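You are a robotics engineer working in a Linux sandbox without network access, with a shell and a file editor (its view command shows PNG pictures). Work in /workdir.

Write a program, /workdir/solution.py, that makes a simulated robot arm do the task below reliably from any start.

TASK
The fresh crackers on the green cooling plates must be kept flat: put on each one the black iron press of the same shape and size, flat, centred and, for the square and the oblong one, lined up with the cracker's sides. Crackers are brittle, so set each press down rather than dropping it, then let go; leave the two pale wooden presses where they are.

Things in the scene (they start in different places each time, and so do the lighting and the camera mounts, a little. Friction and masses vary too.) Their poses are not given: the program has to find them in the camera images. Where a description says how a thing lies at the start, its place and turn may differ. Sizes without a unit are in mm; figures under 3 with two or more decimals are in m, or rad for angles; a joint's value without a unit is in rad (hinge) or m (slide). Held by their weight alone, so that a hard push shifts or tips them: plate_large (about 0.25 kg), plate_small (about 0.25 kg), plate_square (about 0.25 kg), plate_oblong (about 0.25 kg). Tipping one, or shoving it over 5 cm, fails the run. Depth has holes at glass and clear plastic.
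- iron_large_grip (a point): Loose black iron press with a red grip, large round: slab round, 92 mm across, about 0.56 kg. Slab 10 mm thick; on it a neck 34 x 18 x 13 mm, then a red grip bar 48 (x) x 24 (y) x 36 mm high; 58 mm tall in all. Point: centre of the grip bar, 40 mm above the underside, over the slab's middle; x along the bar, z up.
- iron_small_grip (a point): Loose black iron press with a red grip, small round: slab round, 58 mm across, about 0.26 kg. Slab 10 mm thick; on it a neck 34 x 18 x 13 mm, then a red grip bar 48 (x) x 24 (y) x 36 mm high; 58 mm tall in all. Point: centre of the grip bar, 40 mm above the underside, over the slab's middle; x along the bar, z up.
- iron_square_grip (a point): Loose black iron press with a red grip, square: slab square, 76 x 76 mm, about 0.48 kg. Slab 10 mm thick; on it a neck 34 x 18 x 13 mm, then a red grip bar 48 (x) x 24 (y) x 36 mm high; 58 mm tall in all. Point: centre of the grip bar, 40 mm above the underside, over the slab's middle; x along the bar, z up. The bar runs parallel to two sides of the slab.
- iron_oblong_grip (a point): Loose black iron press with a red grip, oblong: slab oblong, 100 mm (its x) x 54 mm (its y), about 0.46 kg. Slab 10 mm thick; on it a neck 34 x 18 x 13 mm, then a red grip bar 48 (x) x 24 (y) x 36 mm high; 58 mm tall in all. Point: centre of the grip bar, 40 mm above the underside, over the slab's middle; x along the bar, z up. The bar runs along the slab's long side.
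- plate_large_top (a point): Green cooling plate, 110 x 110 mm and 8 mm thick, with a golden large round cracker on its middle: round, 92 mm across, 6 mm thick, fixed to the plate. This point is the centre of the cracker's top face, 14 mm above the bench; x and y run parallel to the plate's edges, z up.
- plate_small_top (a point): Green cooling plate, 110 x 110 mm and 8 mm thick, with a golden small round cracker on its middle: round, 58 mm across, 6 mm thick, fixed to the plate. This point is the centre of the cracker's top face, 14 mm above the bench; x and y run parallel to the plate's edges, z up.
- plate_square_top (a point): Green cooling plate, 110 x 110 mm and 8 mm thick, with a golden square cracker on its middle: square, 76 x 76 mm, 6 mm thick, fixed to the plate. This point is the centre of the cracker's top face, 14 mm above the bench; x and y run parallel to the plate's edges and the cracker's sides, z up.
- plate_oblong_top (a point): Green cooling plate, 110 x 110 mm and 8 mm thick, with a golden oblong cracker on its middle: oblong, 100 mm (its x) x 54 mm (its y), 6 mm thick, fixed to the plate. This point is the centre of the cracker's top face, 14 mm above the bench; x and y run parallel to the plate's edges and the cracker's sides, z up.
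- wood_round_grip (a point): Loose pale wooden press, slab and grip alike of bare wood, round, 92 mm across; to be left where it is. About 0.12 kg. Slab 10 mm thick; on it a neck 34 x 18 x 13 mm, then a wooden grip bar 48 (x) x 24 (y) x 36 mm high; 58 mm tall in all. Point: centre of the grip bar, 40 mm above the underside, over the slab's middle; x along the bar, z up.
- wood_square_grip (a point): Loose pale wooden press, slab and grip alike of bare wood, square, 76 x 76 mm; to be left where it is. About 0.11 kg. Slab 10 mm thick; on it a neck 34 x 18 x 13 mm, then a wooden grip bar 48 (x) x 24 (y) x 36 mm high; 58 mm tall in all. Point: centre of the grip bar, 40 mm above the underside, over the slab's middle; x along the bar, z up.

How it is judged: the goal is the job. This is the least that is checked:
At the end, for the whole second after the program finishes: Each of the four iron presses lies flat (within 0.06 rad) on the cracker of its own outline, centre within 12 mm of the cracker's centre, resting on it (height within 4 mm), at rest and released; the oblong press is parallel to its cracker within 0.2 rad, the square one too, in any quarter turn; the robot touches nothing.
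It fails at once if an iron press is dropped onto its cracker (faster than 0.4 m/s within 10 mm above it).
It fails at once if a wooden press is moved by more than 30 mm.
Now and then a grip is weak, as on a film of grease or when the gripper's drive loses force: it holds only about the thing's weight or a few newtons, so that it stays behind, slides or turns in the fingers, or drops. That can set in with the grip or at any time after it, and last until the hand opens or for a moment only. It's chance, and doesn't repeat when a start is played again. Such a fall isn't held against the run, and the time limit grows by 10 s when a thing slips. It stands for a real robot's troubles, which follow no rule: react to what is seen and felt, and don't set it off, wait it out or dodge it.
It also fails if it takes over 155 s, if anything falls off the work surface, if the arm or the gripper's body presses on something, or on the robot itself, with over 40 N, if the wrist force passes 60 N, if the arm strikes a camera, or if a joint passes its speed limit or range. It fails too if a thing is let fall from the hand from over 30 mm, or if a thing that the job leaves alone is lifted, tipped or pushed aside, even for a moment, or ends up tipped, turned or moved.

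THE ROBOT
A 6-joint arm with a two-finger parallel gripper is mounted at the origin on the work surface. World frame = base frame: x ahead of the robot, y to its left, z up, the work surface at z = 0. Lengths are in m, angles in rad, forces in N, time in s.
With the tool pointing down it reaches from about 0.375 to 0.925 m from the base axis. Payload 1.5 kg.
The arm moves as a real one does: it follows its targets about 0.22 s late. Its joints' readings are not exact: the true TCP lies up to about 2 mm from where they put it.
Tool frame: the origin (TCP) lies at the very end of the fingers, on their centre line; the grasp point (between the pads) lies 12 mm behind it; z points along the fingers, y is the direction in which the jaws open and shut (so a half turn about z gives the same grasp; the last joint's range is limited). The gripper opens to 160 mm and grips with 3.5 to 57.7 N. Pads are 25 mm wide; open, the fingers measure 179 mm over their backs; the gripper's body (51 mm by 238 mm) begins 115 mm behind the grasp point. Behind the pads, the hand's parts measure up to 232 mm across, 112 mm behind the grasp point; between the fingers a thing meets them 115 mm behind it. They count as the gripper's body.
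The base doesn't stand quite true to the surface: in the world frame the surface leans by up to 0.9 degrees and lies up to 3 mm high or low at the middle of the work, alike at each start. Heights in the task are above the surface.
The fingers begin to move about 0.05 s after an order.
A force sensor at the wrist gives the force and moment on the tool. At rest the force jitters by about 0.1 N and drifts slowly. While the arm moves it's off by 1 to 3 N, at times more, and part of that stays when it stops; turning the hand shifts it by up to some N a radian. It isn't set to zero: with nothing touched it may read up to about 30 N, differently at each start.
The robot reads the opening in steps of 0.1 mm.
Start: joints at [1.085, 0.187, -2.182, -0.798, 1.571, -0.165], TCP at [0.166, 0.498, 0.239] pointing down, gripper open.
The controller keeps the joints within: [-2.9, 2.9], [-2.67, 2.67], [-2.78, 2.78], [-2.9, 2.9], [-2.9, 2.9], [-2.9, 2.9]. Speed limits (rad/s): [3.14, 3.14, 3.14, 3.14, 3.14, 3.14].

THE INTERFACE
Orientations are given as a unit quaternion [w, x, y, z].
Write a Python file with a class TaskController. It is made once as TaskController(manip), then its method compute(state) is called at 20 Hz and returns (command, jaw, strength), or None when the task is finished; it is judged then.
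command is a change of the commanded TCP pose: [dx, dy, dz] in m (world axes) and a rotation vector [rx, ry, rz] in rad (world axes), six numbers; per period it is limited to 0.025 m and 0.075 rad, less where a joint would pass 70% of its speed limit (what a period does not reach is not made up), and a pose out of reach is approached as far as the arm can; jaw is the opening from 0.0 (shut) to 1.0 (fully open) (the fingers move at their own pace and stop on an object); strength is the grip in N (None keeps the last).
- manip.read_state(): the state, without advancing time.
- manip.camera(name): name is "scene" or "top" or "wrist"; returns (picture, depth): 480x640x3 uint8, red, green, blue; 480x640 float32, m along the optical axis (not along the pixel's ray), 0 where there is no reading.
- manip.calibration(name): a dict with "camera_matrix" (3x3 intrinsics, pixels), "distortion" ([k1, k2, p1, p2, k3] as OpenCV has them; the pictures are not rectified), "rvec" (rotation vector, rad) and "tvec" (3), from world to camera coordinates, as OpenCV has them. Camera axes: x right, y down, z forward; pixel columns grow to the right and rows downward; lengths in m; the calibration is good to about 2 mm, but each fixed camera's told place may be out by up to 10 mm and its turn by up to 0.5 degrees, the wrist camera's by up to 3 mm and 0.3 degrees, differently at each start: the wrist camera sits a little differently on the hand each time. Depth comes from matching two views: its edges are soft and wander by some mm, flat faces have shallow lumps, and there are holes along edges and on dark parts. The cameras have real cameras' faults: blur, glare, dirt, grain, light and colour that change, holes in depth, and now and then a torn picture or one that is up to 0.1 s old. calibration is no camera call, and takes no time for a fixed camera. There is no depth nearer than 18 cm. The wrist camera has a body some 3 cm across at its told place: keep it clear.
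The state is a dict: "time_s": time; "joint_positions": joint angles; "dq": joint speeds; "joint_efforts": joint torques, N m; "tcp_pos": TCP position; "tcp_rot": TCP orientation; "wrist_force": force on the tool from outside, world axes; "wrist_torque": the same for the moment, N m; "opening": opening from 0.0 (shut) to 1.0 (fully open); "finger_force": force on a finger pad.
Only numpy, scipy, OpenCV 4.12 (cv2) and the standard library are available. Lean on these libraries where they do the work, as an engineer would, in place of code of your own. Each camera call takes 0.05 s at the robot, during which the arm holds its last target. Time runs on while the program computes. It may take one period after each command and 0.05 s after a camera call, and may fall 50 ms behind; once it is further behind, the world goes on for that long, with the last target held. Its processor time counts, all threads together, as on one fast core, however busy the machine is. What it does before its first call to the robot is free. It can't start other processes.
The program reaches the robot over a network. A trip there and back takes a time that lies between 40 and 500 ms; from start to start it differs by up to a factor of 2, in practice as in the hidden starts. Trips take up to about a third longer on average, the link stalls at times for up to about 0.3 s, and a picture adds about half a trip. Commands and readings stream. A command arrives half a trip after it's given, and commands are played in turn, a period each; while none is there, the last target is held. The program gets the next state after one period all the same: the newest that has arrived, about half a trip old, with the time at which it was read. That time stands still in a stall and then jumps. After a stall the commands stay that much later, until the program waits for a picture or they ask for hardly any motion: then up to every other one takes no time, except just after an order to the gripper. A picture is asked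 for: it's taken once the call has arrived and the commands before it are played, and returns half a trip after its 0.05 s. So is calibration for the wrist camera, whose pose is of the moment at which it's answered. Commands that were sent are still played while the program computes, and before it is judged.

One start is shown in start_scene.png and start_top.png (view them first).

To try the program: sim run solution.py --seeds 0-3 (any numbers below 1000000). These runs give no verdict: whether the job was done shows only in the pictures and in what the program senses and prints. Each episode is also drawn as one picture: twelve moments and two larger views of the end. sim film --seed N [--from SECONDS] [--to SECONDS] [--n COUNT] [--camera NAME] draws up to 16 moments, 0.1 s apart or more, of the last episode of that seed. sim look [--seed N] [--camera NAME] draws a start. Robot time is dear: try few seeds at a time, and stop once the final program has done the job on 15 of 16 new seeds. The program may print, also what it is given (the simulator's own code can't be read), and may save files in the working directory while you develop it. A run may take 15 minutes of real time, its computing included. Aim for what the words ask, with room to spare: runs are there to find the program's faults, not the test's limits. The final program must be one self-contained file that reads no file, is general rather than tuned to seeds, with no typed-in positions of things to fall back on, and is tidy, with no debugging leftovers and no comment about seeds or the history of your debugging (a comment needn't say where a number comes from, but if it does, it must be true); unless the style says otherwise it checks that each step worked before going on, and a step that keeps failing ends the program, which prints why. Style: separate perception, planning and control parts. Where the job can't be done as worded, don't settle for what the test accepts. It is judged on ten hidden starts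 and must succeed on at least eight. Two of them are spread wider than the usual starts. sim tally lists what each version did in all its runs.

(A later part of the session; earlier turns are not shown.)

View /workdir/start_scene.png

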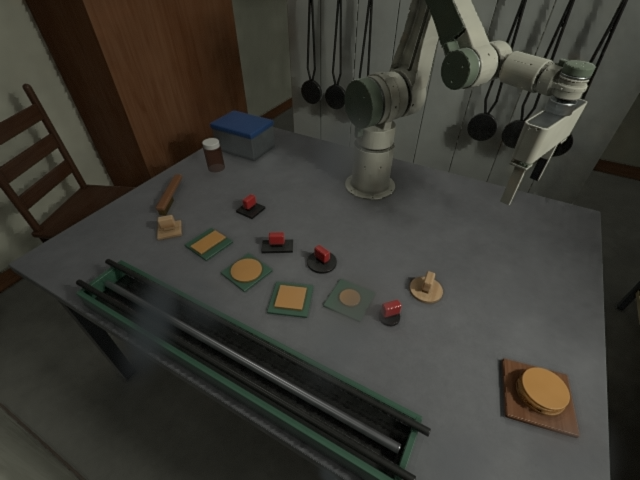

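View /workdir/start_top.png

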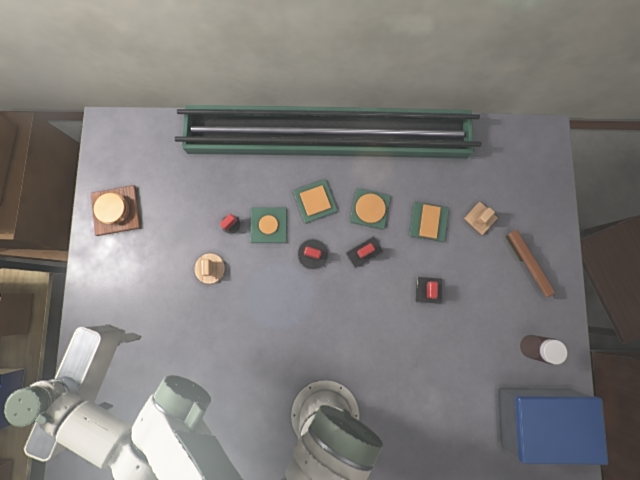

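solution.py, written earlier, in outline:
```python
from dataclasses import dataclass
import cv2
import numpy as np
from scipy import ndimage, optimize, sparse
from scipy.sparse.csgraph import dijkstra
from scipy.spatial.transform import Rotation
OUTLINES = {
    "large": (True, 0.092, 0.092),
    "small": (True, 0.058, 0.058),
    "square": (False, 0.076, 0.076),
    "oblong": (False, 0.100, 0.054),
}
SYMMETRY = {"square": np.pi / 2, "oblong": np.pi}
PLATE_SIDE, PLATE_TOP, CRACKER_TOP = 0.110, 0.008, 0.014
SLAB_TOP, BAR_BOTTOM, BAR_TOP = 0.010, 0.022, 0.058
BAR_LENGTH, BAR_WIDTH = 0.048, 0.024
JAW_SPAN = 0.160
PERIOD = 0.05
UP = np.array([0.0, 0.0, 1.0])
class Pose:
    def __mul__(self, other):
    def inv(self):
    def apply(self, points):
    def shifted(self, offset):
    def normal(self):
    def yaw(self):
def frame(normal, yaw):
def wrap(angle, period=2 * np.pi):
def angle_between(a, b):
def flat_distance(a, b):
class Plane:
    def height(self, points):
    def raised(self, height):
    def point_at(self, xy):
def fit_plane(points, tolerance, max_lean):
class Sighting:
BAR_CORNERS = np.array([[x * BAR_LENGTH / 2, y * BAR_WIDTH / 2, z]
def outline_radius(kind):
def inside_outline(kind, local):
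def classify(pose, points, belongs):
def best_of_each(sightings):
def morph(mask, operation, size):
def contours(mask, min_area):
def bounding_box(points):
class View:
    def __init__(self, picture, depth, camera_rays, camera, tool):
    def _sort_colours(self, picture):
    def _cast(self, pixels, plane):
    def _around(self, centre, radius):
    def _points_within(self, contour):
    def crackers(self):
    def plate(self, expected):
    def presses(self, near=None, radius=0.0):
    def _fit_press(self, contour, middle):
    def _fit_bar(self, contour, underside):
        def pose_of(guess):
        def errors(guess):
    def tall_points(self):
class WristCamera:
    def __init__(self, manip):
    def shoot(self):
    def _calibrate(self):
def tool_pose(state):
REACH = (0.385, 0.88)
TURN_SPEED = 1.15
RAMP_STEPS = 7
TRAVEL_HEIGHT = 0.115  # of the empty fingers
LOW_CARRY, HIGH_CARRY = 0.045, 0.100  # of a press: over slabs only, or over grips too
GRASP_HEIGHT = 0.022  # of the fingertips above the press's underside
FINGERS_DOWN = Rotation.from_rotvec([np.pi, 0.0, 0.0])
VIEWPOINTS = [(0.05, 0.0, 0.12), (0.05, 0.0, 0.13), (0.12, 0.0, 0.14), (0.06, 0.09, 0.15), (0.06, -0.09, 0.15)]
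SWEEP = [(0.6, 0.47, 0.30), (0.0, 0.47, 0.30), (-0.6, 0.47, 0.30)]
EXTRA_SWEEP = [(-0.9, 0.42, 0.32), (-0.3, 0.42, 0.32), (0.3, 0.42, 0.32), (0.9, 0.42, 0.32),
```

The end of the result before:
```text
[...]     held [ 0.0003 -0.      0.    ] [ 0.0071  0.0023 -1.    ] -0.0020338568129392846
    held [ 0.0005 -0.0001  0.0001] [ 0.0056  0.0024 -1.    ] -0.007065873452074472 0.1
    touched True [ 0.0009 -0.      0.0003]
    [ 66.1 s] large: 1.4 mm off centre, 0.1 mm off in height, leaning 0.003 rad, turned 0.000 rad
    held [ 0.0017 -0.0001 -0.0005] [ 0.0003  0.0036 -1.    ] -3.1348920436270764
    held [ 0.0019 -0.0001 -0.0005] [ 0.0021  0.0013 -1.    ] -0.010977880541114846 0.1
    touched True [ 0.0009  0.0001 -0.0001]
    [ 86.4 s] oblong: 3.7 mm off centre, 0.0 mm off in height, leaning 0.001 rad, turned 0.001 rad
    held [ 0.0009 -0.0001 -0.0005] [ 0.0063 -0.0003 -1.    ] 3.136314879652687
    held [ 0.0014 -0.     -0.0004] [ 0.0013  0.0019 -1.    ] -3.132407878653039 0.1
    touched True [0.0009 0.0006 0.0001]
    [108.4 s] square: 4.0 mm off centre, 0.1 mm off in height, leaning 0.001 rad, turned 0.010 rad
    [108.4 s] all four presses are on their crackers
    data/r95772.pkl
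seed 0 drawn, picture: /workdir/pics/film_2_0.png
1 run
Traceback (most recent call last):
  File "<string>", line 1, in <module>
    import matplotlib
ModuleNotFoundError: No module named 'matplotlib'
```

View /workdir/pics/film_2_0.png

```bash
cd /workdir; cat > lg.py <<'E'
import pickle,sys,numpy as np
np.set_printoptions(precision=1,suppress=True,linewidth=200)
pics,cal,log=pickle.load(open(sys.argv[1],'rb'))
k=int(sys.argv[4]) if len(sys.argv)>4 else 2
for st,t,j in log[::k]:
    if float(sys.argv[2])<=st['time_s']<=float(sys.argv[3]):
        print('%.2f'%st['time_s'],t*1000,(st['tcp_pos']-t)*1000,'j%.1f w%.1f ff%.1f'%(j,st['opening']*160,st['finger_force']),st['wrist_force'],'%.3f'%abs(st['dq']).max())
E
cat > rp.py <<'E'
import pickle,sys,numpy as np
from solution import *
np.set_printoptions(precision=4,suppress=True)
pics,cal,log=pickle.load(open(sys.argv[1],'rb'))
class M:
    def camera(s,n): return s.r[0],s.r[1]
    def calibration(s,n): return cal[0]
    def read_state(s): return s.r[2]
m=M(); c=WristCamera(m); m.r=(0,0,cal[1]); c._calibrate(); ims=[]; K=cal[0]['camera_matrix']
def draw(im,v,pts,col):
    p=v.camera.inv().apply(pts)@K.T; p=(p[:,:2]/p[:,2:]*16).astype(np.int32)
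    cv2.polylines(im,[cv2.convexHull(p)],True,col,1,cv2.LINE_AA,4)
def ol(k,z):
    r,a,b=OUTLINES[k]; t=np.linspace(0,6.28,40)
    return np.c_[a/2*np.cos(t),a/2*np.sin(t),t*0+z] if r else np.array([[x*a/2,y*b/2,z] for x in(-1,1) for y in(-1,1)])
for r in pics:
    if not float(sys.argv[2])<=r[2]['time_s']<=float(sys.argv[3]): continue
    m.r=r; v=c.shoot(); im=r[0][...,::-1].copy(); print('t',r[2]['time_s'],v.tool.pos,abs(r[2]['dq']).max().round(4))
    for s in v.crackers(): draw(im,v,s.pose.apply(ol(s.kind,0)),(255,0,0)); print('  C',s.kind,s.pose.pos,round(s.misfit,2))
    for s in v.presses():
        draw(im,v,s.pose.apply(ol(s.kind,.01)),(0,255,255)); draw(im,v,s.pose.apply(BAR_CORNERS),(255,255,0)); print('  P',s.kind,s.pose.pos,round(s.misfit,2),s.pose.normal)
    cv2.putText(im,'%.1f'%r[2]['time_s'],(5,20),0,.7,(255,255,255),2); ims.append(im[:385])
ims=ims[:8]
if len(ims)%2: ims.append(ims[0]*0)
cv2.imwrite('a.png',np.vstack([np.hstack(ims[i:i+2]) for i in range(0,len(ims),2)]))
E
python3 lg.py data/r95772.pkl 14 17.6; echo; python3 lg.py data/r95772.pkl 45 48; echo; python3 lg.py data/r95772.pkl 54 66 3; python3 rp.py data/r95772.pkl 67 97
```

View /workdir/a.png

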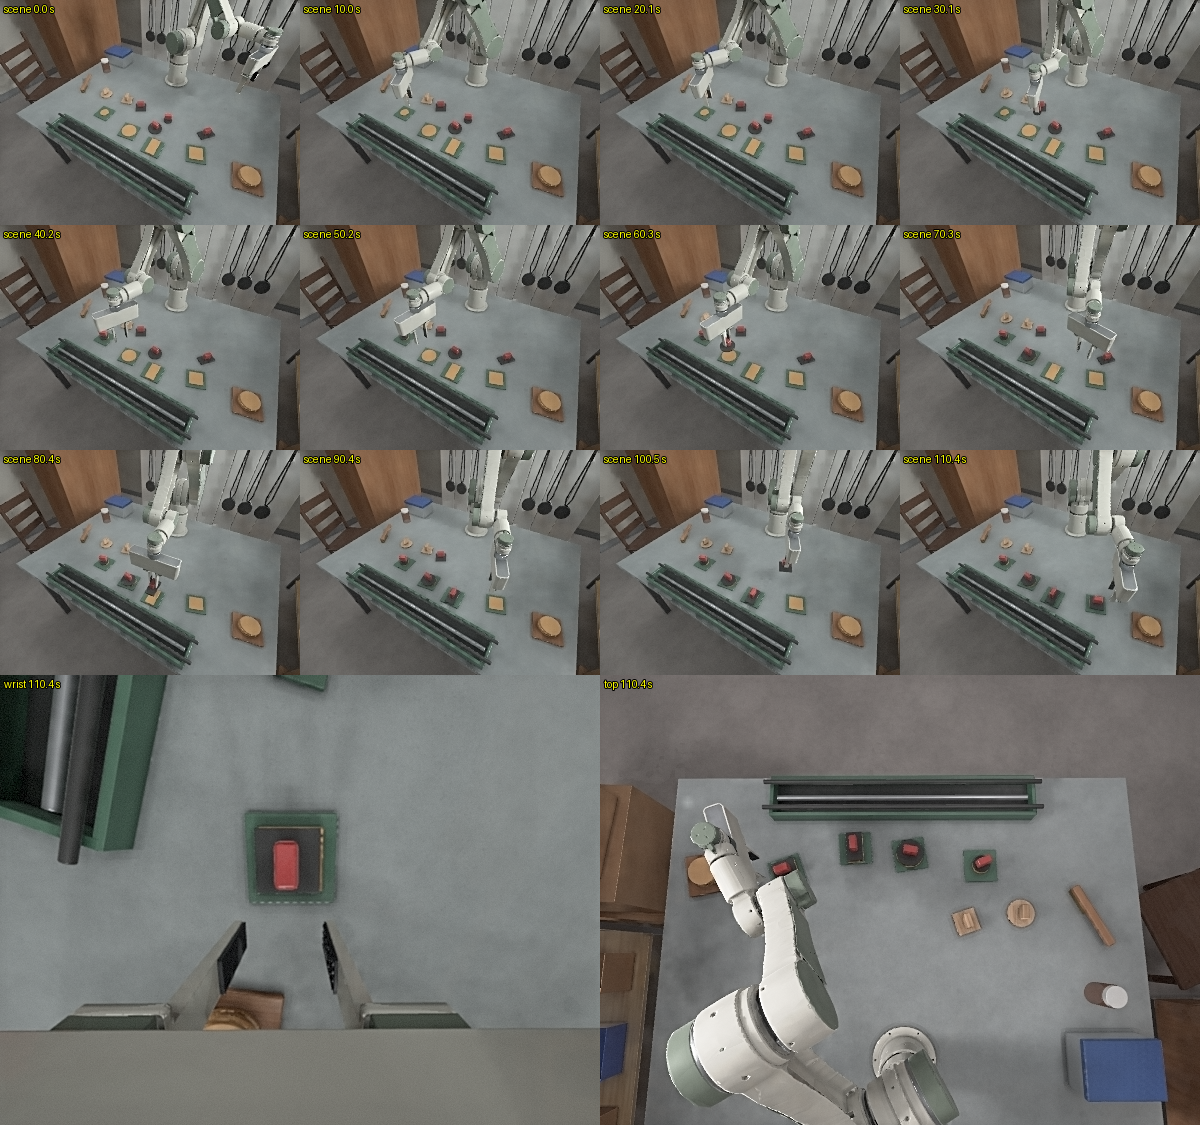

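```text
14.12 [455.  148.3  22. ] [-0.2  0.7 40.1] j0.4 w64.0 ff0.0 [ 3.5  3.5 -8.7] 0.374
14.18 [455.  148.3  22. ] [-0.6  0.6 33.1] j0.4 w64.0 ff0.0 [ 3.   3.9 -8.9] 0.393
14.31 [455.  148.3  22. ] [-1.   0.4 20. ] j0.4 w64.0 ff0.0 [ 3.1  3.9 -9.2] 0.366
14.41 [455.  148.3  22. ] [-1.2  0.4 11.2] j0.4 w64.0 ff0.0 [ 3.9  3.1 -9.7] 0.284
14.49 [455.  148.3  22. ] [-1.2  0.3  5.9] j0.4 w64.0 ff0.0 [ 3.3  3.8 -9.6] 0.191
14.62 [455.  148.3  22. ] [-0.7  0.3  2.1] j0.4 w64.0 ff0.0 [ 3.2  3.3 -9.7] 0.078
14.69 [455.  148.3  22. ] [-0.3  0.3  1.4] j0.4 w64.0 ff0.0 [ 3.3  3.5 -9.6] 0.044
14.81 [455.  148.3  22. ] [0.1 0.3 1. ] j0.0 w64.0 ff0.0 [ 3.5  3.7 -9.4] 0.017
14.91 [455.  148.3  22. ] [0.1 0.3 0.7] j0.0 w64.0 ff0.0 [ 3.2  3.5 -9.6] 0.008
14.97 [455.  148.3  22. ] [0.  0.3 0.5] j0.0 w64.0 ff0.0 [ 3.3  3.6 -9.5] 0.007
15.08 [455.  148.3  22. ] [-0.1  0.2  0.3] j0.0 w64.0 ff0.0 [ 3.2  3.7 -9.4] 0.004
15.20 [455.  148.3  22. ] [-0.2  0.2  0.1] j0.0 w58.4 ff0.0 [ 3.2  3.3 -9.4] 0.002
15.32 [455.  148.3  22. ] [-0.2  0.2  0.1] j0.0 w37.1 ff0.0 [ 3.4  3.4 -9.4] 0.002
15.40 [455.  148.3  22. ] [-0.2  0.1  0. ] j0.0 w23.9 ff29.9 [ 3.4  3.4 -9.4] 0.021
15.47 [455.  148.3  22.8] [-0.2  0.1 -0.8] j0.0 w23.9 ff29.9 [ 3.1  3.3 -8.9] 0.000
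15.61 [455.  148.3  26.8] [-0.3  0.2 -4.8] j0.0 w23.9 ff12.8 [ 2.8  3.3 -8.5] 0.010
15.70 [455.  148.3  34. ] [ -0.2   0.2 -12.1] j0.0 w24.0 ff6.8 [ 3.1  3.5 -8.8] 0.002
15.81 [455.  148.3  44.5] [ -0.2   0.2 -22.5] j0.0 w24.0 ff6.8 [ 3.2  3.3 -8.9] 0.001
15.91 [455.  148.3  54.9] [ -0.3   0.1 -32.9] j0.0 w24.0 ff6.8 [  3.5   3.8 -10.2] 0.032
16.01 [455.  148.3  62.1] [ -0.3   0.2 -38.4] j0.0 w24.0 ff6.8 [  2.8   3.7 -10. ] 0.120
16.12 [455.  148.3  66.1] [ -0.3   0.2 -38.1] j0.0 w24.0 ff6.8 [  3.7   3.7 -10.3] 0.192
16.21 [455.  148.3  67. ] [ -0.3   0.2 -32.9] j0.0 w24.0 ff6.8 [  3.7   3.  -10.9] 0.299
16.29 [455.  148.3  67. ] [ -0.2   0.2 -25.5] j0.0 w24.0 ff6.8 [  3.4   2.7 -10.2] 0.353
16.40 [455.  148.3  67. ] [  0.2   0.2 -15.2] j0.0 w23.9 ff6.8 [ 2.1  2.7 -9.5] 0.323
16.47 [455.  148.3  67. ] [ 0.5  0.3 -9.8] j0.0 w20.8 ff0.2 [ 2.7  3.4 -8.8] 0.266
16.57 [455.  148.3  71.1] [ 0.9  0.4 -7.8] j0.0 w2.1 ff0.0 [ 3.2  3.5 -9. ] 0.154
16.71 [455.  148.3  80.7] [  0.    0.3 -15.1] j0.0 w0.5 ff0.0 [ 3.2  3.9 -9.3] 0.059
16.81 [455.  148.3  94.4] [ -0.4   0.2 -28.5] j0.0 w0.5 ff0.0 [ 3.2  3.8 -9.5] 0.026
16.88 [455.  148.3 106.8] [ -0.6   0.2 -40.7] j0.0 w0.5 ff0.0 [ 3.6  3.5 -9.5] 0.034
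17.01 [455.  148.3 113.6] [ -1.3   0.  -45.8] j0.0 w0.5 ff0.0 [ 3.5  3.  -9.9] 0.158
17.10 [455.  148.3 115. ] [ -1.8  -0.  -42.2] j0.4 w0.5 ff0.0 [ 3.9  3.7 -9.6] 0.306
17.20 [455.  148.3 115. ] [ -1.9  -0.  -32.5] j0.4 w0.5 ff0.0 [  3.6   3.1 -10.2] 0.424
17.31 [455.  148.3 115. ] [ -1.1   0.1 -19.5] j0.4 w0.5 ff0.0 [ 2.5  3.6 -9.3] 0.417
17.39 [455.  148.3 115. ] [ -0.5   0.2 -10.8] j0.4 w0.5 ff0.0 [ 3.5  3.4 -9. ] 0.327
17.48 [455.  148.3 115. ] [-0.2  0.3 -4.5] j0.4 w11.5 ff0.0 [ 3.4  3.6 -9.3] 0.191
17.60 [455.  148.3 115. ] [-0.6  0.2 -1.8] j0.4 w34.0 ff0.0 [ 3.   3.5 -9.9] 0.084

45.09 [558.9 106.8  22.6] [-0.2  0.   2.2] j0.4 w64.0 ff0.0 [ 2.5  5.3 -9.7] 0.060
45.15 [558.9 106.8  22.6] [0.  0.1 1.6] j0.4 w64.0 ff0.0 [ 2.4  5.4 -9.5] 0.038
45.29 [558.9 106.8  22.6] [0.3 0.1 1. ] j0.0 w64.0 ff0.0 [ 2.6  5.8 -9.4] 0.011
45.35 [558.9 106.8  22.6] [0.3 0.1 0.8] j0.0 w64.0 ff0.0 [ 2.7  5.5 -9.3] 0.008
45.48 [558.9 106.8  22.6] [0.2 0.1 0.5] j0.0 w64.0 ff0.0 [ 2.4  5.5 -9.5] 0.005
45.56 [558.9 106.8  22.6] [0.1 0.1 0.3] j0.0 w61.7 ff0.0 [ 2.5  5.4 -9.4] 0.003
45.67 [558.9 106.8  22.6] [0.1 0.1 0.2] j0.0 w42.0 ff0.0 [ 2.5  5.6 -9.3] 0.002
45.79 [558.9 106.8  22.6] [0.4 0.  0.3] j0.0 w23.9 ff30.0 [  3.7   5.6 -11.7] 0.014
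45.83 [558.9 106.8  23.4] [ 0.4  0.  -0.5] j0.0 w23.9 ff30.0 [ 3.   5.5 -8.1] 0.007
45.98 [558.9 106.8  27.4] [ 0.4  0.  -4.5] j0.0 w23.9 ff30.0 [ 2.6  5.6 -8.9] 0.003
46.06 [558.9 106.8  34.6] [  0.4   0.  -11.7] j0.0 w23.9 ff30.0 [ 2.2  5.6 -8.1] 0.001
46.16 [558.9 106.8  45.1] [  0.4   0.  -22.2] j0.0 w23.9 ff30.0 [ 2.   5.6 -7.9] 0.001
46.28 [558.9 106.8  55.5] [  0.4   0.  -32.6] j0.0 w23.9 ff30.0 [ 2.8  5.5 -7.9] 0.020
46.37 [558.9 106.8  62.8] [ -0.5  -0.  -39.7] j0.0 w23.9 ff30.0 [  3.6   5.8 -13.1] 0.106
46.49 [558.9 106.8  66.8] [ -1.4   0.  -39. ] j0.0 w23.9 ff30.0 [  2.9   6.8 -13.4] 0.177
46.58 [558.9 106.8  67.6] [ -1.3   0.2 -33.5] j0.0 w23.9 ff30.0 [  2.4   6.1 -12.3] 0.248
46.63 [558.9 106.8  67.6] [ -1.2   0.2 -28.1] j0.0 w23.9 ff30.0 [  2.1   6.  -12.5] 0.272
46.77 [558.9 106.8  67.6] [  0.1   0.3 -14.1] j0.0 w23.6 ff30.0 [  1.2   6.5 -11.5] 0.226
46.85 [558.9 106.8  67.6] [ 0.9  0.3 -8.2] j0.0 w12.8 ff0.0 [ 2.7  6.  -9.1] 0.188
46.95 [558.9 106.8  71.7] [ 1.4  0.3 -6.9] j0.0 w1.5 ff0.0 [ 2.5  6.2 -9.4] 0.132
47.09 [558.9 106.8  81.1] [  0.6   0.2 -14.4] j0.0 w0.5 ff0.0 [ 2.6  6.1 -8.8] 0.040
47.12 [558.9 106.8  94.7] [  0.3   0.2 -27.9] j0.0 w0.5 ff0.0 [ 2.4  6.2 -9.3] 0.035
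47.28 [558.9 106.8 106.9] [ -0.3   0.2 -40. ] j0.0 w0.5 ff0.0 [ 2.8  6.1 -9.3] 0.023
47.38 [558.9 106.8 113.6] [ -0.8   0.1 -45.8] j0.0 w0.5 ff0.0 [ 2.9  6.2 -9.8] 0.091
47.48 [558.9 106.8 115. ] [ -1.3   0.1 -42.7] j0.4 w0.5 ff0.0 [  2.5   5.9 -10.1] 0.200
47.58 [558.9 106.8 115. ] [ -1.6   0.  -33.8] j0.4 w0.5 ff0.0 [ 2.3  4.9 -9.5] 0.303
47.64 [558.9 106.8 115. ] [ -1.1   0.1 -26.9] j0.4 w0.5 ff0.0 [ 2.8  5.4 -9.9] 0.322
47.77 [558.9 106.8 115. ] [  0.3   0.2 -11.4] j0.4 w0.5 ff0.0 [ 2.9  6.  -8.8] 0.254
47.88 [558.9 106.8 115. ] [ 0.6  0.2 -4.1] j0.4 w11.5 ff0.0 [ 3.6  7.  -9.1] 0.140
47.97 [558.9 106.8 115. ] [ 0.1  0.1 -2.2] j0.4 w27.4 ff0.0 [ 3.4  6.  -9. ] 0.083

54.02 [558.  106.6  22.6] [-0.3  0.   2.7] j0.4 w64.0 ff0.0 [ 2.6  5.9 -9.6] 0.068
54.15 [558.  106.6  22.6] [0.2 0.1 1.4] j0.4 w64.0 ff0.0 [ 2.9  5.7 -9. ] 0.027
54.34 [558.  106.6  22.6] [0.3 0.1 0.7] j0.0 w64.0 ff0.0 [ 2.6  5.8 -9.1] 0.007
54.48 [558.  106.6  22.6] [0.1 0.1 0.4] j0.0 w64.0 ff0.0 [ 2.8  5.8 -9.1] 0.004
54.60 [558.  106.6  22.6] [0.1 0.2 0.2] j0.0 w58.4 ff0.0 [ 2.7  5.9 -9. ] 0.002
54.78 [558.  106.6  22.6] [0.4 0.1 0.3] j0.0 w23.9 ff13.8 [-5.8  5.6  4.1] 0.160
54.92 [558.  106.6  23.4] [ 0.3  0.1 -0.5] j0.0 w23.9 ff29.9 [ 2.7  6.  -8.8] 0.010
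55.09 [558.  106.6  30.7] [ 0.3  0.1 -7.7] j0.0 w23.9 ff29.9 [ 2.4  5.8 -8.5] 0.003
55.21 [558.  106.6  45.1] [  0.3   0.1 -22.2] j0.0 w23.9 ff29.9 [ 2.3  5.8 -7.8] 0.002
55.38 [558.  106.6  59.6] [ -0.    0.1 -36.6] j0.0 w23.9 ff30.0 [  4.7   6.2 -11.4] 0.084
55.52 [558.  106.6  66.8] [ -3.9   0.1 -41.8] j0.0 w23.9 ff29.9 [  1.9   5.5 -17.7] 0.157
55.69 [558.  106.6  67.6] [ -0.8   0.2 -26.3] j0.0 w23.9 ff29.9 [  2.9   5.5 -15.9] 0.283
55.80 [558.  106.6  67.6] [  0.3   0.2 -15.3] j0.0 w23.9 ff29.9 [  2.7   6.2 -16.4] 0.243
55.96 [558.  106.6  67.6] [ 0.4  0.2 -4.8] j0.0 w23.9 ff29.9 [  2.1   5.6 -15.7] 0.121
56.12 [558.  106.6  67.6] [-0.2  0.2 -1.6] j0.0 w23.9 ff29.9 [  2.9   5.7 -16. ] 0.043
56.75 [558.  106.6  70. ] [-0.4  0.2 -2.6] j0.0 w23.9 ff29.9 [  2.8   5.7 -16.2] 0.001
56.90 [558.  106.6  79.6] [ -0.4   0.2 -12.1] j0.0 w23.9 ff29.9 [  2.8   5.7 -16. ] 0.001
57.06 [558.  106.6  95.5] [ -0.5   0.2 -28. ] j0.0 w23.9 ff29.9 [  2.7   5.9 -16.1] 0.012
57.18 [558.  106.6 111.4] [ -0.8   0.1 -42.8] j0.0 w23.9 ff29.9 [  2.8   5.9 -16.9] 0.064
57.37 [558.  106.6 121. ] [ -0.9   0.1 -44.4] j0.0 w23.9 ff29.9 [  2.4   5.  -17.6] 0.203
57.49 [559.3 107.4 123.4] [ -1.7  -0.6 -35.6] j0.0 w23.9 ff29.9 [  3.4   5.5 -16.4] 0.276
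57.60 [571.5 113.9 123.4] [-13.2  -7.1 -24.1] j0.0 w23.9 ff29.9 [  2.6   5.9 -16.2] 0.291
57.79 [596.9 124.2 123.4] [-38.3 -17.4  -7.8] j0.0 w23.9 ff29.9 [  2.6   5.5 -15. ] 0.188
57.92 [628.2 124.2 123.4] [-69.6 -17.4  -2.8] j0.0 w23.9 ff29.9 [  2.1   5.6 -15.6] 0.127
58.09 [651.7 103.3 123.4] [-85.9   7.6  -1. ] j0.0 w23.9 ff29.9 [  1.6   5.2 -15.5] 0.298
58.26 [660.   72.7 123.4] [-73.1  47.2  -0.6] j0.0 w23.9 ff29.9 [  2.    7.1 -15.6] 0.512
58.38 [660.   40.6 123.4] [-52.4  83.6  -0.8] j0.0 w23.9 ff29.9 [  2.4   7.9 -14.8] 0.561
58.53 [660.    8.5 123.4] [-26.8 109.3  -1. ] j0.0 w23.9 ff29.9 [  2.4   7.1 -16.3] 0.437
58.70 [661.3 -14.3 123.4] [ -9.5 106.5  -1.3] j0.0 w23.9 ff29.9 [  3.2   8.1 -16.2] 0.295
58.86 [663.9 -23.1 123.4] [-6.7 81.9 -1.1] j0.0 w23.9 ff29.9 [  3.5   6.2 -15.9] 0.322
59.00 [663.9 -23.1 123.4] [-4.9 51.9 -1.3] j0.0 w23.9 ff29.9 [  2.3   5.7 -14.9] 0.317
59.15 [663.9 -23.1 123.4] [-4.3 24.1 -1.3] j0.0 w23.9 ff29.9 [  2.9   4.  -15.7] 0.224
59.27 [663.9 -23.1 123.4] [-2.3 10.4 -0.2] j0.0 w23.9 ff29.9 [  2.6   4.8 -16.1] 0.124
59.46 [663.9 -23.1 123.4] [-0.5  3.   0.1] j0.0 w23.9 ff29.9 [  3.    5.8 -16.3] 0.030
59.60 [663.9 -23.1 123.4] [-0.5  1.8 -0.2] j0.0 w23.9 ff29.9 [  2.7   5.7 -15.9] 0.010
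60.19 [663.9 -23.1 123. ] [-0.1  0.2  0.3] j0.0 w23.9 ff29.9 [  3.2   6.  -16.3] 0.001
60.33 [663.9 -23.1 119.9] [-0.1  0.2  3.5] j0.0 w23.9 ff29.9 [  3.2   5.8 -16.2] 0.001
60.49 [663.9 -23.1 113.6] [-0.1  0.1  9.7] j0.0 w23.9 ff29.9 [  3.1   6.1 -16.3] 0.001
60.63 [663.9 -23.1 106.3] [-0.2  0.2 16.7] j0.0 w23.9 ff29.9 [  3.2   6.1 -15.9] 0.014
60.79 [663.9 -23.1  98.9] [ 0.5  0.  21.9] j0.0 w23.9 ff29.9 [  3.2   5.9 -15.9] 0.074
60.93 [663.9 -23.1  91.6] [ 0.5  0.  24.6] j0.0 w23.9 ff29.9 [  3.5   6.1 -15.2] 0.084
61.09 [663.9 -23.1  84.3] [-0.1  0.1 24.7] j0.0 w23.9 ff29.9 [  2.7   5.3 -16.3] 0.112
61.25 [663.9 -23.1  77. ] [-0.   0.1 24.7] j0.0 w23.9 ff29.9 [  3.    5.7 -16. ] 0.112
61.39 [663.9 -23.1  69.6] [-0.   0.1 25.2] j0.0 w23.9 ff29.9 [  2.3   5.7 -15.5] 0.114
61.54 [663.9 -23.1  62.3] [ 0.   0.1 25.3] j0.0 w23.9 ff29.9 [  2.7   5.6 -16.2] 0.114
61.69 [663.9 -23.1  55. ] [ 0.   0.1 25.3] j0.0 w23.9 ff29.9 [  2.9   6.1 -16.7] 0.109
61.80 [663.9 -23.1  47.7] [ 0.   0.1 27.4] j0.0 w23.9 ff29.9 [  2.6   6.  -16.3] 0.111
61.98 [663.9 -23.1  42.4] [ 0.   0.1 23.7] j0.0 w23.9 ff29.9 [  2.8   6.3 -16.3] 0.108
62.13 [663.9 -23.1  40.4] [ 0.   0.1 18.4] j0.0 w23.9 ff29.9 [  3.1   5.3 -15.7] 0.108
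62.23 [663.9 -23.1  40.1] [-0.1  0.1 13.7] j0.0 w23.9 ff29.9 [  3.    5.8 -15.9] 0.108
62.44 [663.9 -23.1  39.6] [-0.8  0.2  5. ] j0.0 w23.9 ff29.9 [  3.4   6.3 -16.1] 0.071
62.59 [663.9 -23.1  38.9] [-0.8  0.2  2.5] j0.0 w23.9 ff29.9 [  2.6   5.9 -16.3] 0.030
62.73 [663.9 -23.1  38.1] [-0.1  0.1  2.8] j0.0 w23.9 ff29.9 [  3.1   5.5 -16.3] 0.016
62.88 [663.9 -23.1  37.4] [0.  0.1 2.9] j0.0 w23.9 ff29.9 [  2.8   5.9 -16.2] 0.012
63.04 [663.9 -23.1  36.7] [-0.1  0.1  2.7] j0.0 w23.9 ff29.9 [  2.4   5.7 -15.8] 0.012
63.18 [663.9 -23.1  35.9] [-0.1  0.1  2.7] j0.0 w23.9 ff29.9 [  2.8   6.  -15.9] 0.012
63.34 [663.9 -23.1  35.2] [-0.1  0.1  2.6] j0.0 w23.9 ff29.9 [  2.8   5.9 -16. ] 0.011
63.50 [663.9 -23.1  34.5] [0.6 0.  3.2] j0.0 w23.9 ff29.9 [  1.9   6.1 -12.5] 0.018
63.64 [664.8 -23.1  37.7] [ 0.2 -0.  -0. ] j0.0 w23.9 ff29.9 [ 0.4  6.1 -7.8] 0.015
63.77 [664.8 -23.1  37.7] [ 0.7 -0.1 -0. ] j0.4 w23.9 ff29.9 [-0.9  6.3 -2.2] 0.014
63.92 [664.8 -23.1  37.7] [ 1.4 -0.2 -0. ] j0.4 w23.9 ff30.0 [-2.3  6.5  2.2] 0.006
64.08 [664.8 -23.1  37.7] [ 1.4 -0.2 -0. ] j0.4 w24.6 ff0.0 [ 2.8  6.2 -9.1] 0.057
64.22 [664.8 -23.1  39.1] [ 0.6 -0.1 -1.7] j0.4 w49.2 ff0.0 [ 2.7  5.8 -9.3] 0.020
64.38 [664.8 -23.1  51.5] [  0.4  -0.1 -13.8] j0.4 w63.4 ff0.0 [ 2.4  5.7 -8.8] 0.008
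64.53 [664.8 -23.1  76.3] [  0.3  -0.1 -38.5] j0.4 w63.9 ff0.0 [ 2.7  5.9 -9.1] 0.004
64.66 [664.8 -23.1 101.2] [  0.1  -0.1 -63.3] j0.4 w64.0 ff0.0 [ 2.7  5.8 -9.1] 0.031
64.81 [664.8 -23.1 113.6] [ -0.5   0.  -71.1] j0.4 w64.0 ff0.0 [ 3.   5.5 -9.5] 0.147
64.97 [663.9 -30.2 115.7] [  0.4   7.1 -56.6] j0.4 w64.0 ff0.0 [ 3.3  6.1 -9.6] 0.321
65.12 [660.6 -51.4 117.9] [  4.3  28.3 -33. ] j0.4 w64.0 ff0.0 [ 2.3  5.6 -9.1] 0.333
65.28 [657.2 -70.1 119.8] [  8.5  46.9 -14.5] j0.4 w64.0 ff0.0 [ 3.1  5.3 -7.8] 0.208
65.44 [656.7 -72.5 120. ] [ 7.5 46.8 -7.5] j0.4 w64.0 ff0.0 [ 2.9  6.9 -9.8] 0.098
65.57 [656.7 -72.5 120. ] [ 6.2 34.9 -4.9] j0.4 w64.0 ff0.0 [ 3.1  5.9 -8.1] 0.181
65.57 [656.7 -72.5 120. ] [ 6.2 34.9 -4.9] j0.4 w64.0 ff0.0 [ 3.1  5.9 -8.1] 0.181
65.88 [656.7 -72.5 120. ] [ 0.8  3.8 -0.7] j0.4 w64.0 ff0.0 [ 3.2  5.2 -8.8] 0.064
t 69.2917 [0.634  0.1638 0.12  ] 0.0013
  C oblong [0.6856 0.1662 0.0153] 0.01
  P large [ 0.6667 -0.0209  0.0143] 0.04 [-0.0055 -0.0039  1.    ]
t 71.825 [0.3961 0.4375 0.1201] 0.0014
  C square [0.6004 0.3986 0.015 ] 0.01
  P oblong [ 0.4361  0.4045 -0.0001] 0.04 [-0.005 -0.003  1.   ]
t 76.2333 [0.4354 0.4041 0.0665] 0.0018
  C square [0.6002 0.3979 0.0157] 0.01
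  P oblong [0.4369 0.4031 0.045 ] 0.05 [-0.0089 -0.0076  0.9999]
t 80.2417 [0.6853 0.1662 0.1232] 0.0013
  C square [0.5976 0.3938 0.0164] 0.06
  P large [ 0.6668 -0.0216  0.0145] 0.04 [-0.0024 -0.001   1.    ]
  P oblong [0.6872 0.1666 0.1017] 0.06 [-0.0015 -0.0062  1.    ]
t 86.875 [0.6373 0.1622 0.1198] 0.001
  P large [ 0.6665 -0.0212  0.0144] 0.04 [-0.0027 -0.0009  1.    ]
  P oblong [0.6887 0.1674 0.0155] 0.06 [-0.0028 -0.0053  1.    ]
t 89.525 [0.5795 0.4442 0.12  ] 0.0024
  C square [0.6013 0.3973 0.015 ] 0.01
t 92.7083 [ 0.4147 -0.034   0.12  ] 0.0007
  P square [ 0.4461 -0.0746 -0.    ] 0.05 [-0.0097 -0.004   0.9999]
  P large [ 0.6657 -0.0193  0.016 ] 0.05 [-0.0111 -0.0055  0.9999]
```

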